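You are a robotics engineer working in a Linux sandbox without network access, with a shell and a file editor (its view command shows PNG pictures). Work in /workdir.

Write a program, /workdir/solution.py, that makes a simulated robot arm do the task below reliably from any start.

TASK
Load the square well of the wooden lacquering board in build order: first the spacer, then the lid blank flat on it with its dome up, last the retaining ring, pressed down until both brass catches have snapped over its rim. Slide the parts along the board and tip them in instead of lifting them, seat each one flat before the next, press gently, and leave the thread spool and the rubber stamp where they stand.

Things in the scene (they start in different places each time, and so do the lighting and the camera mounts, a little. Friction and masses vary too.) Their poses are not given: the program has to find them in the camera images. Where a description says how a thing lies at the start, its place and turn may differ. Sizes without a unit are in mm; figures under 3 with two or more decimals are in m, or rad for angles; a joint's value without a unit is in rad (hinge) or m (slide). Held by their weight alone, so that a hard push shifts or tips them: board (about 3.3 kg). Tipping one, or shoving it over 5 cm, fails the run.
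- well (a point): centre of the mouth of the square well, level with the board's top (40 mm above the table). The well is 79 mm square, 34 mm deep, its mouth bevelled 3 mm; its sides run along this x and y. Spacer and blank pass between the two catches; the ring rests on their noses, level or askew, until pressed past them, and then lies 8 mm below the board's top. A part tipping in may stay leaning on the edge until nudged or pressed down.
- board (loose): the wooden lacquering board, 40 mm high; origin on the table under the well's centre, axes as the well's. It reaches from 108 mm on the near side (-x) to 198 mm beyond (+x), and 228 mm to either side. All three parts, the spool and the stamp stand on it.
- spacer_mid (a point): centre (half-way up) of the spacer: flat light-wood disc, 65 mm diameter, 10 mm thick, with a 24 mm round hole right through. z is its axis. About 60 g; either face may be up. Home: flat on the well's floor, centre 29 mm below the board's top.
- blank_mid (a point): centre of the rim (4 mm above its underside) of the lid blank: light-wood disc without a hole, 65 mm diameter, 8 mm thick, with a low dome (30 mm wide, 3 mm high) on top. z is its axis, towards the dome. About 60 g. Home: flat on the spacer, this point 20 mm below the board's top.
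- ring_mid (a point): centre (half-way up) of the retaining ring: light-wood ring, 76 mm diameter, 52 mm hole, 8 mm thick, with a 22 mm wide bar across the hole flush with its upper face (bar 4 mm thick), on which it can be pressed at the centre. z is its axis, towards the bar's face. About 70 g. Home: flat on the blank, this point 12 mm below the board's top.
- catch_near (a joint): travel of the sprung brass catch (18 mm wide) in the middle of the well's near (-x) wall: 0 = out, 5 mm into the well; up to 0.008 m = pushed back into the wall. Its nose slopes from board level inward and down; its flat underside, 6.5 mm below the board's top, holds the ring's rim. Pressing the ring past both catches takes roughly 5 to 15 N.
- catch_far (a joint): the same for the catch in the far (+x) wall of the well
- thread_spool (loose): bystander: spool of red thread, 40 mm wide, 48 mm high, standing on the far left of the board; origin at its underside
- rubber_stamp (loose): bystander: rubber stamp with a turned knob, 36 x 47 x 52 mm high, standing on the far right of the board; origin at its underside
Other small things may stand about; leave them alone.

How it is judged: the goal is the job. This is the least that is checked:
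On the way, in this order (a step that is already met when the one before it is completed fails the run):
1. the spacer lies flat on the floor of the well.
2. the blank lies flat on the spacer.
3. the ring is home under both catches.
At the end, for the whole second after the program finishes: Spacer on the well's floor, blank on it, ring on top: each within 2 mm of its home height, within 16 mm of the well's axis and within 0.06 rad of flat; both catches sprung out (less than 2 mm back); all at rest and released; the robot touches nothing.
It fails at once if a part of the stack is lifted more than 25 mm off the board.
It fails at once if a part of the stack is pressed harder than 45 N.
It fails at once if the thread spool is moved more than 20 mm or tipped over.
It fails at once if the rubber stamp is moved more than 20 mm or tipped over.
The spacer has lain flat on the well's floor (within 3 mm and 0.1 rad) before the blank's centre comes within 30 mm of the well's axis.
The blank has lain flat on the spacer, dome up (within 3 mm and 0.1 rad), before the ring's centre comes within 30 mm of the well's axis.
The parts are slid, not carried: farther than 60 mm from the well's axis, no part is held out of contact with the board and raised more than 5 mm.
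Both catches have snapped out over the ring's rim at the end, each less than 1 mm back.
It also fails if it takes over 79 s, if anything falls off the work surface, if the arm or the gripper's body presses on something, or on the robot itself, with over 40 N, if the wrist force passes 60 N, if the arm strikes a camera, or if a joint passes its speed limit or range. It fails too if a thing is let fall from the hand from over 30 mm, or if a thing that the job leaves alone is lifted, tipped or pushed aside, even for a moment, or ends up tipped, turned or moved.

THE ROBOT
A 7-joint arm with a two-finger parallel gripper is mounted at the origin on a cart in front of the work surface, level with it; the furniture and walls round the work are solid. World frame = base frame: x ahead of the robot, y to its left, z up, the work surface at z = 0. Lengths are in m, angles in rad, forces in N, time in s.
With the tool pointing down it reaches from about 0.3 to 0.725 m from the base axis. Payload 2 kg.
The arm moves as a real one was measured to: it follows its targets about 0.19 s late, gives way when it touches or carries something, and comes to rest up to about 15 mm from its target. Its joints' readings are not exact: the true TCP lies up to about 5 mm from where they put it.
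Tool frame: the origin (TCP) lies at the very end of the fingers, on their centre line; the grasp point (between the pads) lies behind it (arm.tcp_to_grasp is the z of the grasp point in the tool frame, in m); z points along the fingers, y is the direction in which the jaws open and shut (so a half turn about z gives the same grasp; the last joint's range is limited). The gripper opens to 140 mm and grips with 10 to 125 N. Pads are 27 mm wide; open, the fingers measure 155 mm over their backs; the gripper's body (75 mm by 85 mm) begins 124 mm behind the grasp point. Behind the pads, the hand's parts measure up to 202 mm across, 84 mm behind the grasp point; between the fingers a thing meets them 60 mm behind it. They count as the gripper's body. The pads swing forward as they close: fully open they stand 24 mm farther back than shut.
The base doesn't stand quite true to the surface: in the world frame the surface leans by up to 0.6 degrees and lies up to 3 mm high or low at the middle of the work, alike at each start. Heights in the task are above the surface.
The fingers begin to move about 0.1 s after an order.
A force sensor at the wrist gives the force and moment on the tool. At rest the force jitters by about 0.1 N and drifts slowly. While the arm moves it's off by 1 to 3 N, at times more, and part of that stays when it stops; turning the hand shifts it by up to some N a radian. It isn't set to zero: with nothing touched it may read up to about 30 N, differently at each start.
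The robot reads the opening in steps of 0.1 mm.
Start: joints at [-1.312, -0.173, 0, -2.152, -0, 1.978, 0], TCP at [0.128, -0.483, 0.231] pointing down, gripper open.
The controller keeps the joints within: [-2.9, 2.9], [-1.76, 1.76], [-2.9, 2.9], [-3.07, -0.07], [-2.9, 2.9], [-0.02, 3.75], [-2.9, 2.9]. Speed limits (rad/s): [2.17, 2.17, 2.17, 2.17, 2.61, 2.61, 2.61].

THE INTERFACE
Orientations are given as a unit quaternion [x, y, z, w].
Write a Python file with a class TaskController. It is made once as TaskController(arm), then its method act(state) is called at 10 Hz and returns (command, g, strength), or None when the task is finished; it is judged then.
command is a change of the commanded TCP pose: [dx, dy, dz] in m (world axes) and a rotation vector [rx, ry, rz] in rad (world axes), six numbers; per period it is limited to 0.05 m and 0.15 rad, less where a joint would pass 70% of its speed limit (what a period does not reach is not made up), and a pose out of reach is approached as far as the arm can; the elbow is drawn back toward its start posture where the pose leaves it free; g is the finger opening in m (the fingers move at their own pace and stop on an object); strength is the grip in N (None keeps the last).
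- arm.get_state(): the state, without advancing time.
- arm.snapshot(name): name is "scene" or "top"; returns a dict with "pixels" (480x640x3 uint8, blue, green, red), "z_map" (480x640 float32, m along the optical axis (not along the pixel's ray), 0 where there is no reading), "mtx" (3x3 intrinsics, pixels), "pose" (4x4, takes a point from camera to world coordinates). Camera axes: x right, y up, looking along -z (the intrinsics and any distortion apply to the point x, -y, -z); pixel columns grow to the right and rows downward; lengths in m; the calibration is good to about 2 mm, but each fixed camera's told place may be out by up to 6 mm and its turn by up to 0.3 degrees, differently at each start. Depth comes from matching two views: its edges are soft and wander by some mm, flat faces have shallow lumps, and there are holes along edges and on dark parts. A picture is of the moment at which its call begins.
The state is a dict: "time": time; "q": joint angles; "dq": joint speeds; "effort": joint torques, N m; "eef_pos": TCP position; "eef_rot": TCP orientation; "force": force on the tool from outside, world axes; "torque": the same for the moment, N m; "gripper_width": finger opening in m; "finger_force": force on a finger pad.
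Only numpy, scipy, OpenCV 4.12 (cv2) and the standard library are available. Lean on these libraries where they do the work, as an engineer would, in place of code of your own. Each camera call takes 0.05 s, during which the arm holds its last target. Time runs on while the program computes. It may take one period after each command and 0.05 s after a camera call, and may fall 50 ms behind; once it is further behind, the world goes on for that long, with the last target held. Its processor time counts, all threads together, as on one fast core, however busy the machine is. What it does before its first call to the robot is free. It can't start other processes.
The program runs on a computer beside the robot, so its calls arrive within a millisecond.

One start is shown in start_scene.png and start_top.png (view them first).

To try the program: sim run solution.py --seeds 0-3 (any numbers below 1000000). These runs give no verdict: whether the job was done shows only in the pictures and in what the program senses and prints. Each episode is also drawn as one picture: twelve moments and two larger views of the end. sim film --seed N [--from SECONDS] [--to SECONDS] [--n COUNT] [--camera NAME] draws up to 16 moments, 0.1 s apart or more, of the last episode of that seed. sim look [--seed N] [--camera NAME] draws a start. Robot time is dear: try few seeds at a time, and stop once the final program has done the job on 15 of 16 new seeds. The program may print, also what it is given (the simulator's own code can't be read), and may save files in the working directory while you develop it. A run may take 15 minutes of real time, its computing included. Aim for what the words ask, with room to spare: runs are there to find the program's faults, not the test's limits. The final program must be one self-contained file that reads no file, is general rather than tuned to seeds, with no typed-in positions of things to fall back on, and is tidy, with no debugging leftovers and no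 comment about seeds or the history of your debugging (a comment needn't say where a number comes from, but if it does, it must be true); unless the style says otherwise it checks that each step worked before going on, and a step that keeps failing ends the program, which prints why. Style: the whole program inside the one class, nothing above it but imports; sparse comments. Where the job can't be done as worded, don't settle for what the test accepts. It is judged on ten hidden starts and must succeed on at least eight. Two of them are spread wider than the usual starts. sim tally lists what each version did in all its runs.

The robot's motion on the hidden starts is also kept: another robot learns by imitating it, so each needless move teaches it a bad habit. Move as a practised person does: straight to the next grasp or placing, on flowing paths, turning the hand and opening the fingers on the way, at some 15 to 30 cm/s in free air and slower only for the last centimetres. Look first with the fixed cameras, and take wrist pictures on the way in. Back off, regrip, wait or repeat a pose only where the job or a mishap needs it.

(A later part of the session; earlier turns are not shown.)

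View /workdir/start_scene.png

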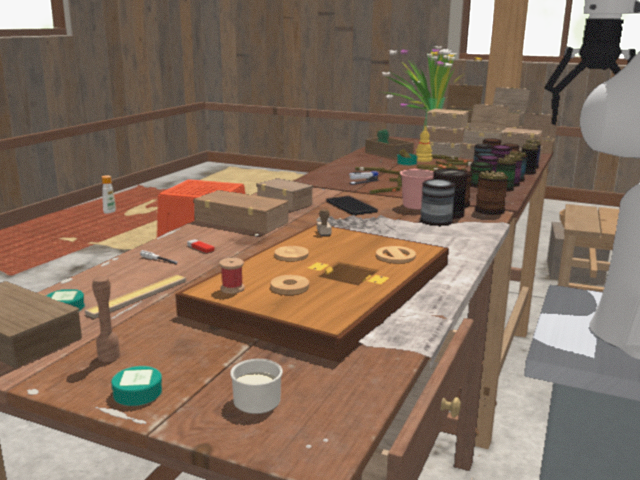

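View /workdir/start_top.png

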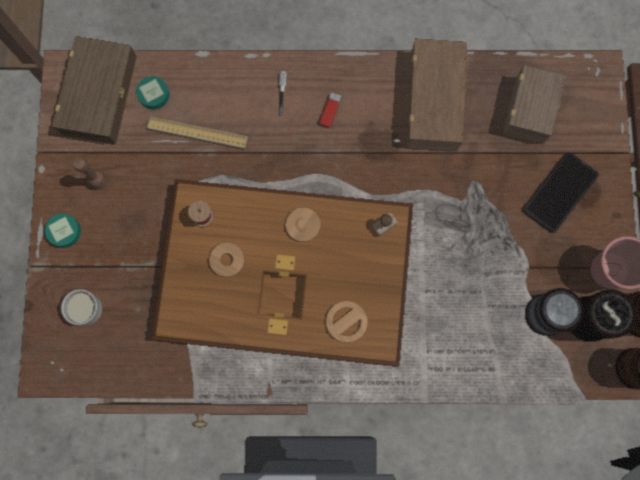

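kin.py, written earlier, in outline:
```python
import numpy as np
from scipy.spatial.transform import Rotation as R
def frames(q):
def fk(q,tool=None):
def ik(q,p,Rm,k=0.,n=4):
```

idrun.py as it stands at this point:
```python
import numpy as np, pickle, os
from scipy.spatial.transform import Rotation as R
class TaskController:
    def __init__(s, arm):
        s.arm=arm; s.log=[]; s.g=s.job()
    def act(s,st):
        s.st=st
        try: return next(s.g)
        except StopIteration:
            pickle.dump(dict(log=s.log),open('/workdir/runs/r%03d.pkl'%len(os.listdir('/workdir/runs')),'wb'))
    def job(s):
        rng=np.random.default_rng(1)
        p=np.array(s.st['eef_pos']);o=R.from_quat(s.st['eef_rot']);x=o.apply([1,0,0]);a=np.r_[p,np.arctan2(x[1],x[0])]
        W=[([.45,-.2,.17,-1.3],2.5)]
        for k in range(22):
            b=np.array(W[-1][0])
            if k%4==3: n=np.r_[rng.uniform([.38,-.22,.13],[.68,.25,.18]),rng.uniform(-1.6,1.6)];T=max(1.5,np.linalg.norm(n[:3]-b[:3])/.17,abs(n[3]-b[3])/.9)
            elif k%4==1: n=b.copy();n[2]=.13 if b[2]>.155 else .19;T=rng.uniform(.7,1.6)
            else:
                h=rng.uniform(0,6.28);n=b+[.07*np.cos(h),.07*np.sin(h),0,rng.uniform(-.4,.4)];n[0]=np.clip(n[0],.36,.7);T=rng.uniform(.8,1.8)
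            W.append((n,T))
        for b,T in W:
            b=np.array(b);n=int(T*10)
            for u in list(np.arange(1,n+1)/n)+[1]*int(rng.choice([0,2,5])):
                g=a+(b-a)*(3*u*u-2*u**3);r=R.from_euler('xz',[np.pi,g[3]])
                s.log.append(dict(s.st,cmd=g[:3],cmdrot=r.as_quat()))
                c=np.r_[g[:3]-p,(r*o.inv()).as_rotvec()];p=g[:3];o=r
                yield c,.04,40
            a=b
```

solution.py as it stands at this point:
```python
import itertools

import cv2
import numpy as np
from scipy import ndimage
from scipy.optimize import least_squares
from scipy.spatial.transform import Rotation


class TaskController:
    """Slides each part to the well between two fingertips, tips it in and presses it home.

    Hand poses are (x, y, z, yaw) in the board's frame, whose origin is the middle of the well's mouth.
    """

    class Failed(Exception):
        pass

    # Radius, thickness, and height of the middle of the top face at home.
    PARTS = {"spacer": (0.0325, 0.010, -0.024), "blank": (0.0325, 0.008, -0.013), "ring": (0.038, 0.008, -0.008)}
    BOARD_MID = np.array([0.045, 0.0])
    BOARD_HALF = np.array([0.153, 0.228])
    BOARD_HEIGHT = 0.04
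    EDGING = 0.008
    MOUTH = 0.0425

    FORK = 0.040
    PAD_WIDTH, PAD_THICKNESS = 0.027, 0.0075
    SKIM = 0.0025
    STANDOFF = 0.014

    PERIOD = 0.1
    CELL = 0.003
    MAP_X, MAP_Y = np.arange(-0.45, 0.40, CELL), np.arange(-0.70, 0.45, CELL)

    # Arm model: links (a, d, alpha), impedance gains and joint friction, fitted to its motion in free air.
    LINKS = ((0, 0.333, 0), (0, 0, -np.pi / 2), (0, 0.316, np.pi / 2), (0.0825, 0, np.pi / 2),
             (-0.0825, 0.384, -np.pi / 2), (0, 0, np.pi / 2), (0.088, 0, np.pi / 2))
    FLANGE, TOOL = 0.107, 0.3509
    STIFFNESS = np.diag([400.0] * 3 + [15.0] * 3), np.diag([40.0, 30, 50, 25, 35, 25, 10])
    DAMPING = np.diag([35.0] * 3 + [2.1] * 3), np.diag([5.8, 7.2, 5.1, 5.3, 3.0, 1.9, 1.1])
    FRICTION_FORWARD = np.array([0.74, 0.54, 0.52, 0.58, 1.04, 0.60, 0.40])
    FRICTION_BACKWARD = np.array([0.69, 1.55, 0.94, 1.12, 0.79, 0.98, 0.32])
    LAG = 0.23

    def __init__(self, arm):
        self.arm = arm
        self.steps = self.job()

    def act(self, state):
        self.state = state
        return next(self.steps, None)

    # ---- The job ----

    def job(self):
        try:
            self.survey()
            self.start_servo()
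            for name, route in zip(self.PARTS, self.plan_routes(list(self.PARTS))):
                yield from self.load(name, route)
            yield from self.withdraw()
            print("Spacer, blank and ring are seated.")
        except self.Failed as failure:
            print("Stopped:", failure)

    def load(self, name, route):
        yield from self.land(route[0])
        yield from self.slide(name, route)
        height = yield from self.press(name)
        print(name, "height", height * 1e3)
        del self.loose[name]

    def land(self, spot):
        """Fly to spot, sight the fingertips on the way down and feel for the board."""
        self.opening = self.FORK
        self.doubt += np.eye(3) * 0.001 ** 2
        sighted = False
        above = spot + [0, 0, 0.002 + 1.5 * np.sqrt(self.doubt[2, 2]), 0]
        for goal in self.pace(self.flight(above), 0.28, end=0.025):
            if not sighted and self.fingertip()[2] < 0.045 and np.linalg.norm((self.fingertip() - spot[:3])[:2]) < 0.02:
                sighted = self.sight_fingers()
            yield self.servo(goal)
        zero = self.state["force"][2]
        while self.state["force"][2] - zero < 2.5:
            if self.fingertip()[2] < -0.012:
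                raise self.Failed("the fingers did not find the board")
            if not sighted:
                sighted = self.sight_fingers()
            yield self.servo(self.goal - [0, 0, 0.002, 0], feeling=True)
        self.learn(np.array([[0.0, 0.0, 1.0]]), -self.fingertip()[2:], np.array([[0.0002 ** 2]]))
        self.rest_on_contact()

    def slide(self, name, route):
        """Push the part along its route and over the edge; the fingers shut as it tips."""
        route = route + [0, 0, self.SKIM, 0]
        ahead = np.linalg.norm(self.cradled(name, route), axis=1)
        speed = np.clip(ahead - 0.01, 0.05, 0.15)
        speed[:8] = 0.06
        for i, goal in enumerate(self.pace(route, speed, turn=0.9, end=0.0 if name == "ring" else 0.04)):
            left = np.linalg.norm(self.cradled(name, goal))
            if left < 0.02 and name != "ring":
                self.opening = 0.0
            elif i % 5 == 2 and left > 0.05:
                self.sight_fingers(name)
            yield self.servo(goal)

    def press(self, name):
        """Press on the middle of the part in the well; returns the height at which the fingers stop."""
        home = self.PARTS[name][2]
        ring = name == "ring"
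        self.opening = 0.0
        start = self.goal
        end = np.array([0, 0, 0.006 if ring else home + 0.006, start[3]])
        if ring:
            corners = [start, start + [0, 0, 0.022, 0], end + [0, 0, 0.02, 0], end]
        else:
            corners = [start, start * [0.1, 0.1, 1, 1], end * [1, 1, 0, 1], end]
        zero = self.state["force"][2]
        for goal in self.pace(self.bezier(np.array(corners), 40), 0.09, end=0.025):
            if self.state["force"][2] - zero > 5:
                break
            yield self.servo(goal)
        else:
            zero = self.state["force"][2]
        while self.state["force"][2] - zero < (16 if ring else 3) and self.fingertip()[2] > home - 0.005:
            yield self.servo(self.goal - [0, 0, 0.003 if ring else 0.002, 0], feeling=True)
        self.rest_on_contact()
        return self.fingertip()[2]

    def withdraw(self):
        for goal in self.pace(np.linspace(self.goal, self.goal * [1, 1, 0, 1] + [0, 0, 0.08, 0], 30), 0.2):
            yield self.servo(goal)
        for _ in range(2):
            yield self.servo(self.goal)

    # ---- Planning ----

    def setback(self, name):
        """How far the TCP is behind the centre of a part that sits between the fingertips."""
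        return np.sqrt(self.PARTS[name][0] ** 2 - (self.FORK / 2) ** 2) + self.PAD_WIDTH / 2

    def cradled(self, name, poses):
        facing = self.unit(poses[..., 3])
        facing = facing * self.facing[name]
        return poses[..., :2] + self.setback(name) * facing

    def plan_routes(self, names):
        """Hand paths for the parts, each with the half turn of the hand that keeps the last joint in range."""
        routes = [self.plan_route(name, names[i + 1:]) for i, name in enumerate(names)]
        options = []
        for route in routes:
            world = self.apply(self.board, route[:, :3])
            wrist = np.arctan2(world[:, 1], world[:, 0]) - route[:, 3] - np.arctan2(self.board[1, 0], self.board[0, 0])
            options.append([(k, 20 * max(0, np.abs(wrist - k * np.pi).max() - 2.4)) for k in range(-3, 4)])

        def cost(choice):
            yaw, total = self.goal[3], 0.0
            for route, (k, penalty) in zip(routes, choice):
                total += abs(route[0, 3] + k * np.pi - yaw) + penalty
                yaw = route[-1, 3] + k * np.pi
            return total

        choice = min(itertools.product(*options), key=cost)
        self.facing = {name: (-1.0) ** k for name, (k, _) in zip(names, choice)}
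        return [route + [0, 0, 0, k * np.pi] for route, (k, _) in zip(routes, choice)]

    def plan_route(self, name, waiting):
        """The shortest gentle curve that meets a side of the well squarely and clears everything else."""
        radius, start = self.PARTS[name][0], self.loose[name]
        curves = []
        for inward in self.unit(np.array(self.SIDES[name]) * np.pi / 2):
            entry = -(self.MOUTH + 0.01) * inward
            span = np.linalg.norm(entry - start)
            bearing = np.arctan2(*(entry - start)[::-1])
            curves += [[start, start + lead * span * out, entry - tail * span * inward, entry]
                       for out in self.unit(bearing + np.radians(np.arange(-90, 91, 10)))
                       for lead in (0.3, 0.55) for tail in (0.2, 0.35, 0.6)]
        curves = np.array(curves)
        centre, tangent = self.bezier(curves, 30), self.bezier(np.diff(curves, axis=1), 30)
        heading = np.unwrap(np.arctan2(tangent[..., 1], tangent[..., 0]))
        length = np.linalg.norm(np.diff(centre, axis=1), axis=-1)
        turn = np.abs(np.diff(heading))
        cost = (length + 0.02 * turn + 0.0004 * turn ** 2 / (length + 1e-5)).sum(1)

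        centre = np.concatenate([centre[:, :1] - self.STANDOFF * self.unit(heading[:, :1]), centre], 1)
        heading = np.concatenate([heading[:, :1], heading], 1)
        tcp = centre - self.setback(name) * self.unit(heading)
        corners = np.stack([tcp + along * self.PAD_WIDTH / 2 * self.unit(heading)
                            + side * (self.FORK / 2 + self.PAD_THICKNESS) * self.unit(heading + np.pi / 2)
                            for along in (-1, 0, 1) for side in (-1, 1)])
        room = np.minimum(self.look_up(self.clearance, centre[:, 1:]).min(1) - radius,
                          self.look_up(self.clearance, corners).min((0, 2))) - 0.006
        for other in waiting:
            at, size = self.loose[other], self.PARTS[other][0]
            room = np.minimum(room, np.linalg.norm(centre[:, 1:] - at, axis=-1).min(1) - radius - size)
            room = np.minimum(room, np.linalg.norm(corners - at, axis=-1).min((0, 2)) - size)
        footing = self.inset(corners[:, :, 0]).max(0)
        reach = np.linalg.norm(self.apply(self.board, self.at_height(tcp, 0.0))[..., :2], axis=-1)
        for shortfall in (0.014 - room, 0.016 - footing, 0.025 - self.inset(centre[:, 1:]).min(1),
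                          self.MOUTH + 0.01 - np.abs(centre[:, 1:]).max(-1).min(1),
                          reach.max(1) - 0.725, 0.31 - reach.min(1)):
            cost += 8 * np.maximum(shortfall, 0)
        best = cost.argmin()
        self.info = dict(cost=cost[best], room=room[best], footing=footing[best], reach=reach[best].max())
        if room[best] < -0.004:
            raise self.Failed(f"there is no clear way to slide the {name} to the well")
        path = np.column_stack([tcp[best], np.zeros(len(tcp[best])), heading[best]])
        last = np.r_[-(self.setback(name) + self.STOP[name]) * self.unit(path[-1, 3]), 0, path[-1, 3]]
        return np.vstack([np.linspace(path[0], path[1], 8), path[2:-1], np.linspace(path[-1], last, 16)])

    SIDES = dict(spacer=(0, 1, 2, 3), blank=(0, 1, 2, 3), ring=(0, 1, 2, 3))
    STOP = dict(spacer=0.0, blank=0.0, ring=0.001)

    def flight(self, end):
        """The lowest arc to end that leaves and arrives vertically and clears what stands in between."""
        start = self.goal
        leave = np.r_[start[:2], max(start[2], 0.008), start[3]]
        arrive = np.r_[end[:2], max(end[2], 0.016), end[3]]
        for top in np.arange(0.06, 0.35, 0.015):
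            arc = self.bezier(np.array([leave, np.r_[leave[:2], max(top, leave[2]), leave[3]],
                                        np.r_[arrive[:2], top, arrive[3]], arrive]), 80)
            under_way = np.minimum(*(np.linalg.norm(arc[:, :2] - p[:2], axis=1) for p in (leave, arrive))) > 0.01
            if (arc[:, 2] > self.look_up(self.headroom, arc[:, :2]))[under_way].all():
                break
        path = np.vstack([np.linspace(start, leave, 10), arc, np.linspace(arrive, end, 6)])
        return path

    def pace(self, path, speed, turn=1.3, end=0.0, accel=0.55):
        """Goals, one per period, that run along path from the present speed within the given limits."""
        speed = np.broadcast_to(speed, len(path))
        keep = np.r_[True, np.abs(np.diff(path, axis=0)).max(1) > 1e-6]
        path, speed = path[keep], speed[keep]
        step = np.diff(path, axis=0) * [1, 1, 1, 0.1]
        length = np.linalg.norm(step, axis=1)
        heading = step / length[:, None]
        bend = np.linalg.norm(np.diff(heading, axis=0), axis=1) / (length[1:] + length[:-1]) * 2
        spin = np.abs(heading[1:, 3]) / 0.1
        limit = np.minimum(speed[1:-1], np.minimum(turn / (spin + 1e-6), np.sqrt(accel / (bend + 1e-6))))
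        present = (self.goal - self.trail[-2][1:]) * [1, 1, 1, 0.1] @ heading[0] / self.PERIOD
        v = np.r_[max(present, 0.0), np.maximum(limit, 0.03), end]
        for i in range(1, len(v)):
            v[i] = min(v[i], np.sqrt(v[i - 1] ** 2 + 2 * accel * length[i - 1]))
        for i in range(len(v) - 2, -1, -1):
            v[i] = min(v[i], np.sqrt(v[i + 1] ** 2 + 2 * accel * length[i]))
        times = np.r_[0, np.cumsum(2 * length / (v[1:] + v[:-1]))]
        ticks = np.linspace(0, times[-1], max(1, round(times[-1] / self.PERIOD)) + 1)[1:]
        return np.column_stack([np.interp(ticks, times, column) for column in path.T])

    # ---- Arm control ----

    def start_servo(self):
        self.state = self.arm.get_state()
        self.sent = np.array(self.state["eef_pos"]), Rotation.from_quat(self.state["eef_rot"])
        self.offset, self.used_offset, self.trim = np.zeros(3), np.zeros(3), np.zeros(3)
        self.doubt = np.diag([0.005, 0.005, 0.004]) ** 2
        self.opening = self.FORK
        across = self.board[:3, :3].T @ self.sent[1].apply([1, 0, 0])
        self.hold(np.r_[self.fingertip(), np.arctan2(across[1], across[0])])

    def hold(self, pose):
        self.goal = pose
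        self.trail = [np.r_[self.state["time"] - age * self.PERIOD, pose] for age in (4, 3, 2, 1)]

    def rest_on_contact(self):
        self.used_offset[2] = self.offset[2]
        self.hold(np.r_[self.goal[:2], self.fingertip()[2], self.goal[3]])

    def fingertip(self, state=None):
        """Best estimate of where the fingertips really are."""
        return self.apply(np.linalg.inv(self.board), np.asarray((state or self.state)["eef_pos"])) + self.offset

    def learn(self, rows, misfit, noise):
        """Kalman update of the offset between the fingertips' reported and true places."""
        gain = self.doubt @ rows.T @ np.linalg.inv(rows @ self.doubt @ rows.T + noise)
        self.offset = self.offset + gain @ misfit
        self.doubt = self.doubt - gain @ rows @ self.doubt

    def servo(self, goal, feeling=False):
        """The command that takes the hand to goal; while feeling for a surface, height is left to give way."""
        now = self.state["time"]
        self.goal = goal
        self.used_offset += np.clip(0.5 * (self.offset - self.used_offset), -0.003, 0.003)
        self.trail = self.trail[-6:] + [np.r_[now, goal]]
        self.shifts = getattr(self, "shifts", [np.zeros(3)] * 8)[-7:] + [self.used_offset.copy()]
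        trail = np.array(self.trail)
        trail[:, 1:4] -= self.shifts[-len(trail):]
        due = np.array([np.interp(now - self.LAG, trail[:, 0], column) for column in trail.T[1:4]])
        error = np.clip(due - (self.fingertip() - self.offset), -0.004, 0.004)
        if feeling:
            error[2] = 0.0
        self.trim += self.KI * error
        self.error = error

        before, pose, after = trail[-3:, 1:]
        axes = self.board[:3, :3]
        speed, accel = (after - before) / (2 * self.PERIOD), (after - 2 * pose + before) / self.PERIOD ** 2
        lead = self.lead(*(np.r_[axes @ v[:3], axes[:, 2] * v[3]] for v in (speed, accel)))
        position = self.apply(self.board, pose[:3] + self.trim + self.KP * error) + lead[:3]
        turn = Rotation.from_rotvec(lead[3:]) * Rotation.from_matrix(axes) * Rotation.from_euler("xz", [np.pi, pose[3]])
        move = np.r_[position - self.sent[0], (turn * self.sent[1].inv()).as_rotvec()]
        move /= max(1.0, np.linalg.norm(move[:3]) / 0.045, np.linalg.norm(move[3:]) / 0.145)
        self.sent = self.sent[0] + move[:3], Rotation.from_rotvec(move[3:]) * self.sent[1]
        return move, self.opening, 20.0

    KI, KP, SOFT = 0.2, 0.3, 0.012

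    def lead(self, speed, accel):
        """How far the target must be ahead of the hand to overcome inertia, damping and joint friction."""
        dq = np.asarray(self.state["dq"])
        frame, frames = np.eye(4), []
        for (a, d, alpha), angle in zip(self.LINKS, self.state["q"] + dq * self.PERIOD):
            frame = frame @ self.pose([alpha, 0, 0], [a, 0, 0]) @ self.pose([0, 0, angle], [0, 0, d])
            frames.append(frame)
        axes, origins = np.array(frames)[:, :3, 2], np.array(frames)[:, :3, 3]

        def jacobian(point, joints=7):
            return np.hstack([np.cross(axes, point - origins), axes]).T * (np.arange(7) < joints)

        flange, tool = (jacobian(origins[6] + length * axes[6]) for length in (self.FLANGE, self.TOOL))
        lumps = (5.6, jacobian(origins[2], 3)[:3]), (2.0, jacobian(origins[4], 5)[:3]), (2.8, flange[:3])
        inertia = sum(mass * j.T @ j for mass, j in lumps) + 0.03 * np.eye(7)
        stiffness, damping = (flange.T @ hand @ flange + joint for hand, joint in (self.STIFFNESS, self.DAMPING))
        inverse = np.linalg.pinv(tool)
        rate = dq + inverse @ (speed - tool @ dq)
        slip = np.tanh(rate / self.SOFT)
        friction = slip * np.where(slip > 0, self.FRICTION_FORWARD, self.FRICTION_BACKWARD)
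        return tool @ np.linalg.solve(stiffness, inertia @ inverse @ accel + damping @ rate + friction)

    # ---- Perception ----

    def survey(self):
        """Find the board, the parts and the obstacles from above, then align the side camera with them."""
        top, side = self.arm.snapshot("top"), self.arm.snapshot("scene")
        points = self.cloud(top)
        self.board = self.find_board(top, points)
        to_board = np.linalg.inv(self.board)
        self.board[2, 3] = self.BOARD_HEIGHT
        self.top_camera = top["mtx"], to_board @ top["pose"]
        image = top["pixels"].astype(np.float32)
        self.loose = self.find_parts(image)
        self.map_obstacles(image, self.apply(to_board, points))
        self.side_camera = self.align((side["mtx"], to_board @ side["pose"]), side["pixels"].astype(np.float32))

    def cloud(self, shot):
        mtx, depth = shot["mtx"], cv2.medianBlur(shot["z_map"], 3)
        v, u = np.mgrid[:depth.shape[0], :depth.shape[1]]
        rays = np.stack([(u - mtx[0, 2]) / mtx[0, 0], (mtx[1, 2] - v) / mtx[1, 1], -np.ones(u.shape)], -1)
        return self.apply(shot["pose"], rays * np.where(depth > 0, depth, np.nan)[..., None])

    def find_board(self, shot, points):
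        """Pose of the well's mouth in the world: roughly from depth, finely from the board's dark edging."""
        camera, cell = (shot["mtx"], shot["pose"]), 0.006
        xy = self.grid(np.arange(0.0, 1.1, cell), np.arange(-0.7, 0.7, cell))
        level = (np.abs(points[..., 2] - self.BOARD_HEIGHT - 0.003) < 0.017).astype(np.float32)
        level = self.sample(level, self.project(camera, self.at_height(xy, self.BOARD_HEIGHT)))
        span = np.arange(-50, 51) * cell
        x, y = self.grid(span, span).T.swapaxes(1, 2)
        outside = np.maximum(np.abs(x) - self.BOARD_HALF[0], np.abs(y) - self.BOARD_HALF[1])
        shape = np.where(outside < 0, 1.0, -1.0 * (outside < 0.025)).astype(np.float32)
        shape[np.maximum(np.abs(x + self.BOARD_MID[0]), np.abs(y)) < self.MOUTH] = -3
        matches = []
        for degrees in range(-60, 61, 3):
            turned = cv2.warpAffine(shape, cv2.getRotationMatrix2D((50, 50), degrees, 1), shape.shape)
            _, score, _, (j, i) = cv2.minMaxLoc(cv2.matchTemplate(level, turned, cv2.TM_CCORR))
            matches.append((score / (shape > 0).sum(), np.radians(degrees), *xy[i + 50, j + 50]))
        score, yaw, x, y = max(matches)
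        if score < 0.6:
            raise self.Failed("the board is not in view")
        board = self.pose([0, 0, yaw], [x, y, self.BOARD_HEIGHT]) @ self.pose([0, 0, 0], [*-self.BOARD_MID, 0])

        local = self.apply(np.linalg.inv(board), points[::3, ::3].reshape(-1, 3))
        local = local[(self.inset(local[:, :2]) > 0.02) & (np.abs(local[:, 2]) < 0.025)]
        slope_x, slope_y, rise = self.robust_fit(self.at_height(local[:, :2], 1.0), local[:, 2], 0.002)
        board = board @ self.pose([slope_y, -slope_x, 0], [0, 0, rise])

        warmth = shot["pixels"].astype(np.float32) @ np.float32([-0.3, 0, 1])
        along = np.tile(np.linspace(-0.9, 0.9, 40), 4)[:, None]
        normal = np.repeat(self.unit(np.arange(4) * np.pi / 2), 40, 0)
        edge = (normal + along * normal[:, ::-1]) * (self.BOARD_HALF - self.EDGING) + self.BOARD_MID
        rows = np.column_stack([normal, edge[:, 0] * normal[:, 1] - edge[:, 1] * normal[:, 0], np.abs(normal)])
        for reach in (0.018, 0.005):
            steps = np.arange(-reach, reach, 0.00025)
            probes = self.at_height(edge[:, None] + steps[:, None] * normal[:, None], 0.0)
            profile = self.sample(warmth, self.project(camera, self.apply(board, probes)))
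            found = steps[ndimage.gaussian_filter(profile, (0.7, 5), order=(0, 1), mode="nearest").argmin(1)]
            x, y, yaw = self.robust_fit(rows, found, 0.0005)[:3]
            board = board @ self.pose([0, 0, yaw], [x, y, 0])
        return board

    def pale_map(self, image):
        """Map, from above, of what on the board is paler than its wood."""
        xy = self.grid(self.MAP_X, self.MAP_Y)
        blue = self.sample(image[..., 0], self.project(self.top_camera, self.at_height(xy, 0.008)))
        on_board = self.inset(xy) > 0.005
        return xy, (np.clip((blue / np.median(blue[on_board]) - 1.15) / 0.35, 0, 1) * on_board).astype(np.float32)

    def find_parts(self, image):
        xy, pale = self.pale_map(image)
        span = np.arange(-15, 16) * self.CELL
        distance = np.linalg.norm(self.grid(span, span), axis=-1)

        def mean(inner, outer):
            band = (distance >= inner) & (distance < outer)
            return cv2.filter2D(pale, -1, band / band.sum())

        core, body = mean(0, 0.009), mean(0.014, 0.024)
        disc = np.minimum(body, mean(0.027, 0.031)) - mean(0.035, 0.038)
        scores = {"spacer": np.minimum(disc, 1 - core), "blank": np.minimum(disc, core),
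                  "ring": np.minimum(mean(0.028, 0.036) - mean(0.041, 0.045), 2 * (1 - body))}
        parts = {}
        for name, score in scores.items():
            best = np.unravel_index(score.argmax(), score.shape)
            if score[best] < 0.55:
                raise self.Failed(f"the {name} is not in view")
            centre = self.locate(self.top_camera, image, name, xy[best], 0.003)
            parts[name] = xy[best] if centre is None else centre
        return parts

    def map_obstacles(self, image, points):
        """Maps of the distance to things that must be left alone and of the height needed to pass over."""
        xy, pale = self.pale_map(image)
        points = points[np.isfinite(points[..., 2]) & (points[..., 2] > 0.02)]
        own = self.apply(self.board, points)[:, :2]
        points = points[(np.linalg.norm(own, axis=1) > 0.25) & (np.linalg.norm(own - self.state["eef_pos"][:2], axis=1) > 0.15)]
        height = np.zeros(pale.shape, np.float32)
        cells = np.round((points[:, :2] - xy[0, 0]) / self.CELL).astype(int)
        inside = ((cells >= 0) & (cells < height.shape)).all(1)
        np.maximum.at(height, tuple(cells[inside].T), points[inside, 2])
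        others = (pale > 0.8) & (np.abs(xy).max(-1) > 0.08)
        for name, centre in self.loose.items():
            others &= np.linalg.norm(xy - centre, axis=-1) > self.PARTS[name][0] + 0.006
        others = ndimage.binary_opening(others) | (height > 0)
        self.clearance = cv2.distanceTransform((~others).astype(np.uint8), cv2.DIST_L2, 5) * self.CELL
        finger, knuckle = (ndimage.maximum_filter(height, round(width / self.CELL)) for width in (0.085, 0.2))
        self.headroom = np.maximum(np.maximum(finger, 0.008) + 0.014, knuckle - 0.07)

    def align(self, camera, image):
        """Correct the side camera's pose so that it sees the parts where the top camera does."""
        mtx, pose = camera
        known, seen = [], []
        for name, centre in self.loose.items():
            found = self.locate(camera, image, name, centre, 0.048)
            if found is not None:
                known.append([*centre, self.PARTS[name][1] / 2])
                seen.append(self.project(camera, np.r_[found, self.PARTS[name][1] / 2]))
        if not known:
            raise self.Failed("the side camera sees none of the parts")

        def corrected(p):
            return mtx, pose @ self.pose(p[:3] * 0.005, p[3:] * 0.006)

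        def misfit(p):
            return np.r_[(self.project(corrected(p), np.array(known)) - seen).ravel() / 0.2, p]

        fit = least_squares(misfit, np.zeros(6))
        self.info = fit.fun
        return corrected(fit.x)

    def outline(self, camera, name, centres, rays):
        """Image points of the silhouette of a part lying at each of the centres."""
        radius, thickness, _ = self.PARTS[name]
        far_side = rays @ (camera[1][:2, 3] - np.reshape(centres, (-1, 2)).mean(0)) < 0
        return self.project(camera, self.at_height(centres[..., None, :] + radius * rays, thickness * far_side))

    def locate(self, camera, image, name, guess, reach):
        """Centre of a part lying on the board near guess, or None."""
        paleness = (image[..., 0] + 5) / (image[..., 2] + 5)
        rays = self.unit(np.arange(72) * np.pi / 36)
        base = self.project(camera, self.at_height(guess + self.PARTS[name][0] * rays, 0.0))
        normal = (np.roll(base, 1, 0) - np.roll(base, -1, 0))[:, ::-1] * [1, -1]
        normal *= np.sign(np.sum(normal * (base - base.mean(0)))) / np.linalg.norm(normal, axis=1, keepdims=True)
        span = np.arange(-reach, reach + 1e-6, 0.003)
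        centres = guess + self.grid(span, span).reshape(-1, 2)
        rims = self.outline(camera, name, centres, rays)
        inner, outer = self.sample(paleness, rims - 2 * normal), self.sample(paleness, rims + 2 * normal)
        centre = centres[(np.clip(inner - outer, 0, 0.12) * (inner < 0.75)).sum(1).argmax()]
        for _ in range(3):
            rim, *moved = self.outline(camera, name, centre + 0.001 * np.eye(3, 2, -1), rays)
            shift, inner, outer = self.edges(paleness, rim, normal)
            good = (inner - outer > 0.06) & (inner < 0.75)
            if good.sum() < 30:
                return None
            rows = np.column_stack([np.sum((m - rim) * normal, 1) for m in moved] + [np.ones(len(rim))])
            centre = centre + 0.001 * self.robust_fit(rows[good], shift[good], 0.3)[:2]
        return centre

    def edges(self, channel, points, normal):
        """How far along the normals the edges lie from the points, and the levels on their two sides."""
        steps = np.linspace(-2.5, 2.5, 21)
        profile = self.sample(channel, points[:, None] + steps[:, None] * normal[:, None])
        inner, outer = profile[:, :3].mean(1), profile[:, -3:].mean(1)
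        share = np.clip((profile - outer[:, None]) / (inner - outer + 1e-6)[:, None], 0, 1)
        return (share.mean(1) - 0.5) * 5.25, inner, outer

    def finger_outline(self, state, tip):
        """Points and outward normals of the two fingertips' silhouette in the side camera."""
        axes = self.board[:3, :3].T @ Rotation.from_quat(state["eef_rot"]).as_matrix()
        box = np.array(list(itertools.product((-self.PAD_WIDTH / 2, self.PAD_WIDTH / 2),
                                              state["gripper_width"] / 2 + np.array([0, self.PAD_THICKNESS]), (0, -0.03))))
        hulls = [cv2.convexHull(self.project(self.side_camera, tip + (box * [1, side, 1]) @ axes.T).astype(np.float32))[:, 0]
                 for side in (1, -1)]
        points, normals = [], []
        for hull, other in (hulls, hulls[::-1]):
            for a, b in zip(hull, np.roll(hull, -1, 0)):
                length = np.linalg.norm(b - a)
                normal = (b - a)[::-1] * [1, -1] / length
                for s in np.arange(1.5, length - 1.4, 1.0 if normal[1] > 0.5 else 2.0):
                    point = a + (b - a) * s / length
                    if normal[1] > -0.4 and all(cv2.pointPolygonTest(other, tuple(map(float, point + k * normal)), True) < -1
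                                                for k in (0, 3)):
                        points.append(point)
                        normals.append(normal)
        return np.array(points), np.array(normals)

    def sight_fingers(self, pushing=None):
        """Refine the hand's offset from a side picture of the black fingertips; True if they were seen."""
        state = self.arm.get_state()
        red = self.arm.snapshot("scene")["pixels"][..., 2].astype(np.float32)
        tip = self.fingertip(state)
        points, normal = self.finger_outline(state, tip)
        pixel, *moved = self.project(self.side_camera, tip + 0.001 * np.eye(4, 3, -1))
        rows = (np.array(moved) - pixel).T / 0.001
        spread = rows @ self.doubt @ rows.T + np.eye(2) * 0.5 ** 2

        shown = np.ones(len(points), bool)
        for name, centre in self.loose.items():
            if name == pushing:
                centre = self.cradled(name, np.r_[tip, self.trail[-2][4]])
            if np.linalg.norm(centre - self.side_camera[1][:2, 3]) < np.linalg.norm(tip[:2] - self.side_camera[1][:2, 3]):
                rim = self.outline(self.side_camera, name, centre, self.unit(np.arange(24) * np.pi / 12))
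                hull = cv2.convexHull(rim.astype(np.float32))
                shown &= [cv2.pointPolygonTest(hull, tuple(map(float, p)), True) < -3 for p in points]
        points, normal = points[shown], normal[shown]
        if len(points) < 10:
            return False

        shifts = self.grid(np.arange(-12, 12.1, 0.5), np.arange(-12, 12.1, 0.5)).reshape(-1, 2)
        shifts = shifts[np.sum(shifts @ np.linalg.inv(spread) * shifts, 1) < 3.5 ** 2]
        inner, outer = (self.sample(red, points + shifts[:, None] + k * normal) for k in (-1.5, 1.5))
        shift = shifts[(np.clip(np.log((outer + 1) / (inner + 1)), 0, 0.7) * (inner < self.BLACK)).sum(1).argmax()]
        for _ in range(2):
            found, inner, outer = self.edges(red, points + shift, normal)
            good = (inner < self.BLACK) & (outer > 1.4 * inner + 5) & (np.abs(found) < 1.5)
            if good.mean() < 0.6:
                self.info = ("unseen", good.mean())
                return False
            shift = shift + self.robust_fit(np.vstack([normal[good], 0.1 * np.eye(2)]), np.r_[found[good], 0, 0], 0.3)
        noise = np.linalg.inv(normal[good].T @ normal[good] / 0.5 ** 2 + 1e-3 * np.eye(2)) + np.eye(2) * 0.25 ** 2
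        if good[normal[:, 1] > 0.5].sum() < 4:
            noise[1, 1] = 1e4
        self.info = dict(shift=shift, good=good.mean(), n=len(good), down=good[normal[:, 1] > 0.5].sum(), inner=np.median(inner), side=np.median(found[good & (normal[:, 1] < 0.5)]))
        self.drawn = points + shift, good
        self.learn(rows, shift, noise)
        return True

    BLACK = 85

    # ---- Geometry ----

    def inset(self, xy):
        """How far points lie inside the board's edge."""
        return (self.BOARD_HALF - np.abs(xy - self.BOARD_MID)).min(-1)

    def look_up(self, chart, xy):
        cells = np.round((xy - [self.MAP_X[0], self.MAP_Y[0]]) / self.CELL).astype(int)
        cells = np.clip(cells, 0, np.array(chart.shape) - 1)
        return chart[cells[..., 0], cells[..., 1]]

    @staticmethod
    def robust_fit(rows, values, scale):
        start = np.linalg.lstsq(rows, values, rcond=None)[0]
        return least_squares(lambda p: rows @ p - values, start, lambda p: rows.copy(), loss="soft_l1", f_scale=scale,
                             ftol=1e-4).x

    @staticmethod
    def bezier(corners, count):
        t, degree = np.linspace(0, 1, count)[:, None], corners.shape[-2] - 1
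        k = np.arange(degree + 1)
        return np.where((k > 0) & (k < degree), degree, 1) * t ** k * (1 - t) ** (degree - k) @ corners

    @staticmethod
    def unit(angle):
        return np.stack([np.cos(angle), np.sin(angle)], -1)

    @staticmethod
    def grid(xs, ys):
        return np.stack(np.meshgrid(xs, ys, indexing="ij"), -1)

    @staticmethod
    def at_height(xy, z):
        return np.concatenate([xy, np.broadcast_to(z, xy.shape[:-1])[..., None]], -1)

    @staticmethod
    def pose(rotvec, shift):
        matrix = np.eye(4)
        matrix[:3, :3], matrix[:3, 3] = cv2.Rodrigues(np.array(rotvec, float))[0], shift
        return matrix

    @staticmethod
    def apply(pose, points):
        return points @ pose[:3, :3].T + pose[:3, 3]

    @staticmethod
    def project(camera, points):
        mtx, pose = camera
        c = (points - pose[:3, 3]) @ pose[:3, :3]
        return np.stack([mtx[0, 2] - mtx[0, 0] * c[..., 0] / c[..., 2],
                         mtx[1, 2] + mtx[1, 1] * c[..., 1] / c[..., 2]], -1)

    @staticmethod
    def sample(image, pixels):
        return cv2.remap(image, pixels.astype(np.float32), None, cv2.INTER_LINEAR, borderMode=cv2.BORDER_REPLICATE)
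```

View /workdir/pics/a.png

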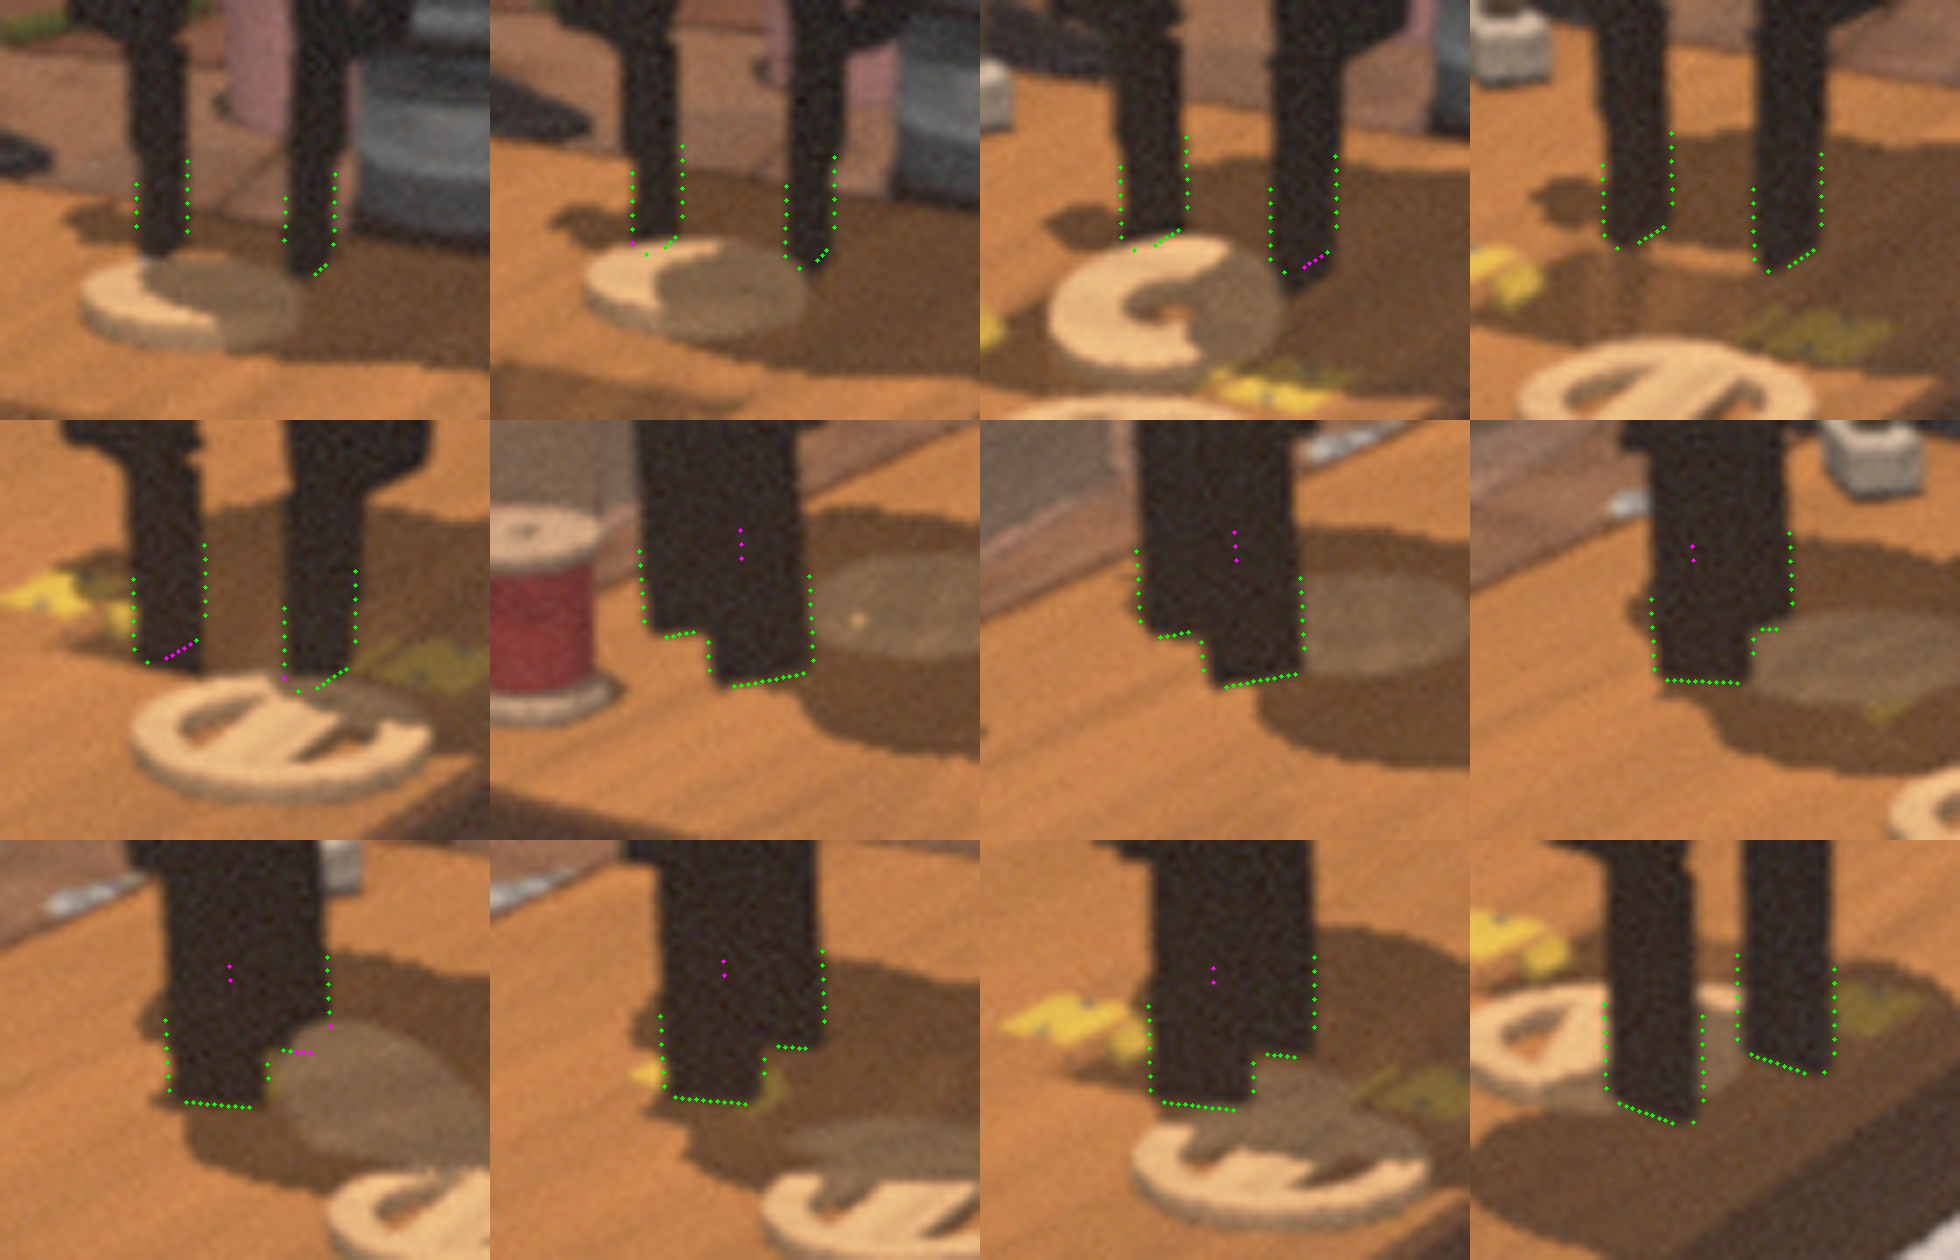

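```bash
cd /workdir; sed -i 's/(5.6, jacobian(origins\[2\], 3)\[:3\]), (2.0, jacobian(origins\[4\], 5)\[:3\]), (2.8, flange\[:3\])/(3.9, jacobian(origins[2], 3)[:3]), (2.8, jacobian(origins[4], 5)[:3]), (3.1, flange[:3])/; s/+ 0.03 \* np.eye(7)/+ 0.04 * np.eye(7)/' solution.py
cat > dev.py <<'E'


Base = TaskController
class TaskController(Base):
    SAVE = True
    def __init__(self, arm):
        self.log = []; self.shots = []; self.tag = ''
        outer = self
        class Tap:
            def get_state(s): return arm.get_state()
            def snapshot(s, n):
                st = arm.get_state(); r = arm.snapshot(n)
                outer.shots.append((n, outer.tag or 'start', st, r if not outer.tag else dict(r, z_map=r['z_map'] if n == 'top' else None)))
                return r
        super().__init__(Tap())
    def act(self, state):
        r = super().act(state)
        if r is None and self.SAVE:
            import pickle, os
            for n in range(999):
                try: f = open('/workdir/runs/r%03d.pkl' % n, 'xb'); break
                except FileExistsError: pass
            pickle.dump(dict(log=self.log, shots=self.shots, board=self.board), f); f.close()
            print('saved', n)
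        return r
    def servo(self, goal, *a, **k):
        import sys
        self.tag = sys._getframe(1).f_code.co_name + ' ' + next(iter(self.loose), '')
        r = super().servo(goal, *a, **k)
        self.log.append(dict(self.state, tag=self.tag, goal=np.array(goal), trim=self.trim.copy(), hand=self.fingertip(), cmd=self.sent[0], cmdrot=self.sent[1].as_quat(), err=self.error.copy(), offset=self.offset.copy(), move=r[0]))
        return r
    def sight_fingers(self, *a):
        self.info = None
        r = super().sight_fingers(*a)
        if self.SAVE: print('  sight %.1f' % self.state['time'], r, (self.offset*1e3).round(1), self.info and (self.info if not r else {k: np.round(v, 2).tolist() for k, v in self.info.items()}))
        return r
    def plan_route(self, name, *a):
        r = super().plan_route(name, *a)
        if self.SAVE: print(name, (self.loose[name]*1e3).round(), 'heading', np.degrees(r[[0, -1], 3]).round(), {k: round(float(v), 3) for k, v in self.info.items()})
        return r
E
cat > mock.py <<'E'
import pickle,sys,glob,time,numpy as np
from kin import *
P=np.load('model.npy')
class Mock:
    def __init__(s,d,seed=0):
        s.d=d;s.q=Q0.copy();s.v=np.zeros(7);s.f=np.zeros(7);s.qc=Q0.copy();s.flt=Q0.copy();s.t=0;s.cmds=[(-9,Q0.copy())];s.rng=np.random.default_rng(seed)
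        s.p,s.R,_=fk(Q0);s.F=np.zeros(3);s.ctl=None;s.scale=s.rng.uniform(.9,1.1,7);s.peak=0;s.lim=0;s.dz=s.rng.uniform(-.005,.005)
    def get_state(s):
        p,Rm,J=fk(s.q)
        return dict(time=s.t,q=s.q.copy(),dq=s.v+s.rng.normal(0,.002,7),eef_pos=p,eef_rot=R.from_matrix(Rm).as_quat(),force=s.F+s.rng.normal(0,.3,3),gripper_width=.04,torque=np.zeros(3),effort=np.zeros(7))
    def snapshot(s,n):
        s.run(.05);return s.d[n]
    def command(s,c):
        s.p=s.p+c[:3];s.R=R.from_rotvec(c[3:]).as_matrix()@s.R
        J=fk(s.qc)[2];q=s.qc+P[35]*(np.eye(7)-np.linalg.pinv(J)@J)@((Q0-s.qc)*[0,1,1,1,1,1,0]);q=ik(q,s.p,s.R,n=3)
        s.lim=max(s.lim,(np.abs(q-s.qc)/.1/([2.17]*4+[2.61]*3)).max())
        s.cmds.append((s.t,q-s.qc));s.qc=q;s.run(.1)
    def run(s,T):
        h=.01;M=dyn(s.q)[0]+(P[36]-.1)*np.eye(7);Jf=fk(s.q,.107)[2];A=Jf[:3].T@Jf[:3];B=Jf[3:].T@Jf[3:]
        Kp=P[0]*A+P[1]*B+np.diag(P[4:11]);Kd=P[2]*A+P[3]*B+np.diag(P[11:18]);p0,_,J=fk(s.q);q0=s.q.copy()
        for _ in range(round(T/h)):
            tgt=s.qc-sum(d*(1-np.clip((s.t+h/2-t-P[32])/P[34],0,1)) for t,d in s.cmds[-3:]);s.flt+=(tgt-s.flt)*(1-np.exp(-h/P[33]))
            tau=Kp@(s.flt-s.q);H=M+h*Kd;s.F=np.zeros(3);c=s.ctl;pen=0
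            if hasattr(c,'loose'):
                x=c.apply(np.linalg.inv(c.board),p0+J[:3]@(s.q-q0));z=s.dz
                if np.abs(x[:2]).max()<.027 and c.loose: z+=c.PARTS[next(iter(c.loose))][2] if not c.tag.startswith('land') else -.03
                if c.tag.startswith('withdraw'): z=-1
                pen=z-x[2]
                if pen>0: tau=tau+J[2]*2e4*pen;H=H+np.outer(J[2],J[2])*(h*h*2e4+h*100)
            Hi=np.linalg.inv(H);v=Hi@(M@s.v+h*(tau-s.f))
            for it in range(3):
                for j in range(7):
                    nf=np.clip(s.f[j]+v[j]/(h*Hi[j,j]),-P[25+j]*s.scale[j],P[18+j]*s.scale[j]);v-=Hi[:,j]*h*(nf-s.f[j]);s.f[j]=nf
            if pen>0: s.F[2]=max(0,2e4*(pen-h*J[2]@v)-100*J[2]@v);s.peak=max(s.peak,s.F[2])
            s.v=v;s.q=s.q+h*v;s.t+=h
def run(f,**kw):
    ns={};exec(open('solution.py').read()+open('dev.py').read(),ns);ns['print']=kw.pop('pr',lambda *a:0);T=ns['TaskController'];T.SAVE=False
    for k,v in kw.items(): setattr(T,k,v)
    m=Mock(pickle.load(open(f,'rb')),int(f[-6:-4]));c=T(m);m.ctl=c
    def sight(*a):
        m.snapshot('scene');c.learn(np.eye(3),np.array([0,0,-m.dz])-c.offset,np.eye(3)*.0015**2);return True
    c.sight_fingers=sight
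    while m.t<79:
        r=c.act(m.get_state())
        if r is None: break
        m.command(r[0])
    return m,c
def stats(a):
    f,kw=a;m,c=run(f,**kw);L=c.log
    e=np.array([l['err'] for l in L if l['tag'].startswith('slide')])*1e3
    z=np.array([l['hand'][2] for l in L if l['tag'].startswith('slide') and l['hand'][2]>-1])*1e3
    lat=[np.array([-np.sin(l['goal'][3]),np.cos(l['goal'][3])])@l['hand'][:2]*1e3 for l in L if l['tag'].startswith('slide') and np.linalg.norm(l['hand'][:2])<.08]
    mv=np.array([l['move'][:3] for l in L])*1e3
    return m.t,*np.sqrt((e**2).mean(0)),np.abs(e[:,2]).max(),z.max(),np.abs(lat).max(),np.sqrt(np.mean(np.square(lat))),np.sqrt((np.diff(mv,axis=0)**2).mean()),m.peak,m.lim
if __name__=='__main__':
    from multiprocessing import Pool
    np.set_printoptions(precision=2,suppress=True,linewidth=200)
    print('t ex ey ez ezmax zmax latmax latrms jerk peak lim')
    with Pool(4) as p:
        for a in sys.argv[1:]:
            kw=eval('dict(%s)'%a);r=np.array(p.map(stats,[(f,kw) for f in sorted(glob.glob('data/s0*.pkl'))[:8]]));print(a,r.mean(0),r.max(0))
E
export OMP_NUM_THREADS=1 OPENBLAS_NUM_THREADS=1; time python3 mock.py "" KP=0 KP=.6 KI=.1 KI=.3,KP=.6 SOFT=.005 SOFT=.025 LAG=.2 LAG=.26
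```

```text
t ex ey ez ezmax zmax latmax latrms jerk peak lim
 [25.29  1.55  1.5   1.07  2.4   3.27  1.56  0.75  4.11 19.41  0.59] [29.9   1.77  1.95  1.3   2.47  3.56  1.94  0.82  4.32 32.57  0.76]
KP=0 [25.3   1.85  1.76  1.17  2.42  3.45  2.03  1.01  4.09 18.3   0.58] [29.7   2.1   2.27  1.4   2.52  3.96  3.64  1.88  4.34 26.41  0.76]
KP=.6 [25.28  1.46  1.41  1.03  2.38  3.75  1.62  0.73  4.18 19.54  0.59] [29.9   1.72  1.85  1.23  2.48  4.07  2.34  0.82  4.38 31.39  0.74]
KI=.1 [25.51  1.59  1.68  1.01  2.33  3.25  1.77  0.93  4.11 17.17  0.58] [30.1   1.97  2.41  1.18  2.42  3.42  2.52  1.18  4.33 18.01  0.73]
KI=.3,KP=.6 [25.19  1.59  1.39  1.03  2.54  3.93  1.75  0.82  4.22 21.89  0.59] [29.6   2.38  1.67  1.17  3.61  4.46  2.78  1.22  4.83 40.28  0.75]
SOFT=.005 [25.21  1.5   1.53  1.07  2.41  3.2   1.52  0.67  4.28 19.55  0.59] [30.1   1.7   2.05  1.34  2.53  3.41  2.23  1.06  4.55 32.67  0.75]
SOFT=.025 [25.44  1.64  1.51  1.13  2.43  3.75  1.99  1.01  3.88 19.15  0.58] [30.4   1.93  1.97  1.41  2.52  4.83  2.8   1.43  4.16 31.    0.76]
LAG=.2 [25.53  2.13  1.98  1.19  2.54  3.62  2.36  1.06  4.15 22.42  0.6 ] [29.7   2.67  2.4   1.39  3.1   4.04  3.4   1.75  4.52 47.45  0.79]
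LAG=.26 [25.55  1.03  1.06  0.72  2.32  3.48  1.21  0.63  4.11 16.56  0.57] [30.1   1.27  1.38  1.    2.44  3.68  1.51  0.77  4.36 17.84  0.68]

real	0m21.147s
user	1m17.844s
sys	0m1.194s
```

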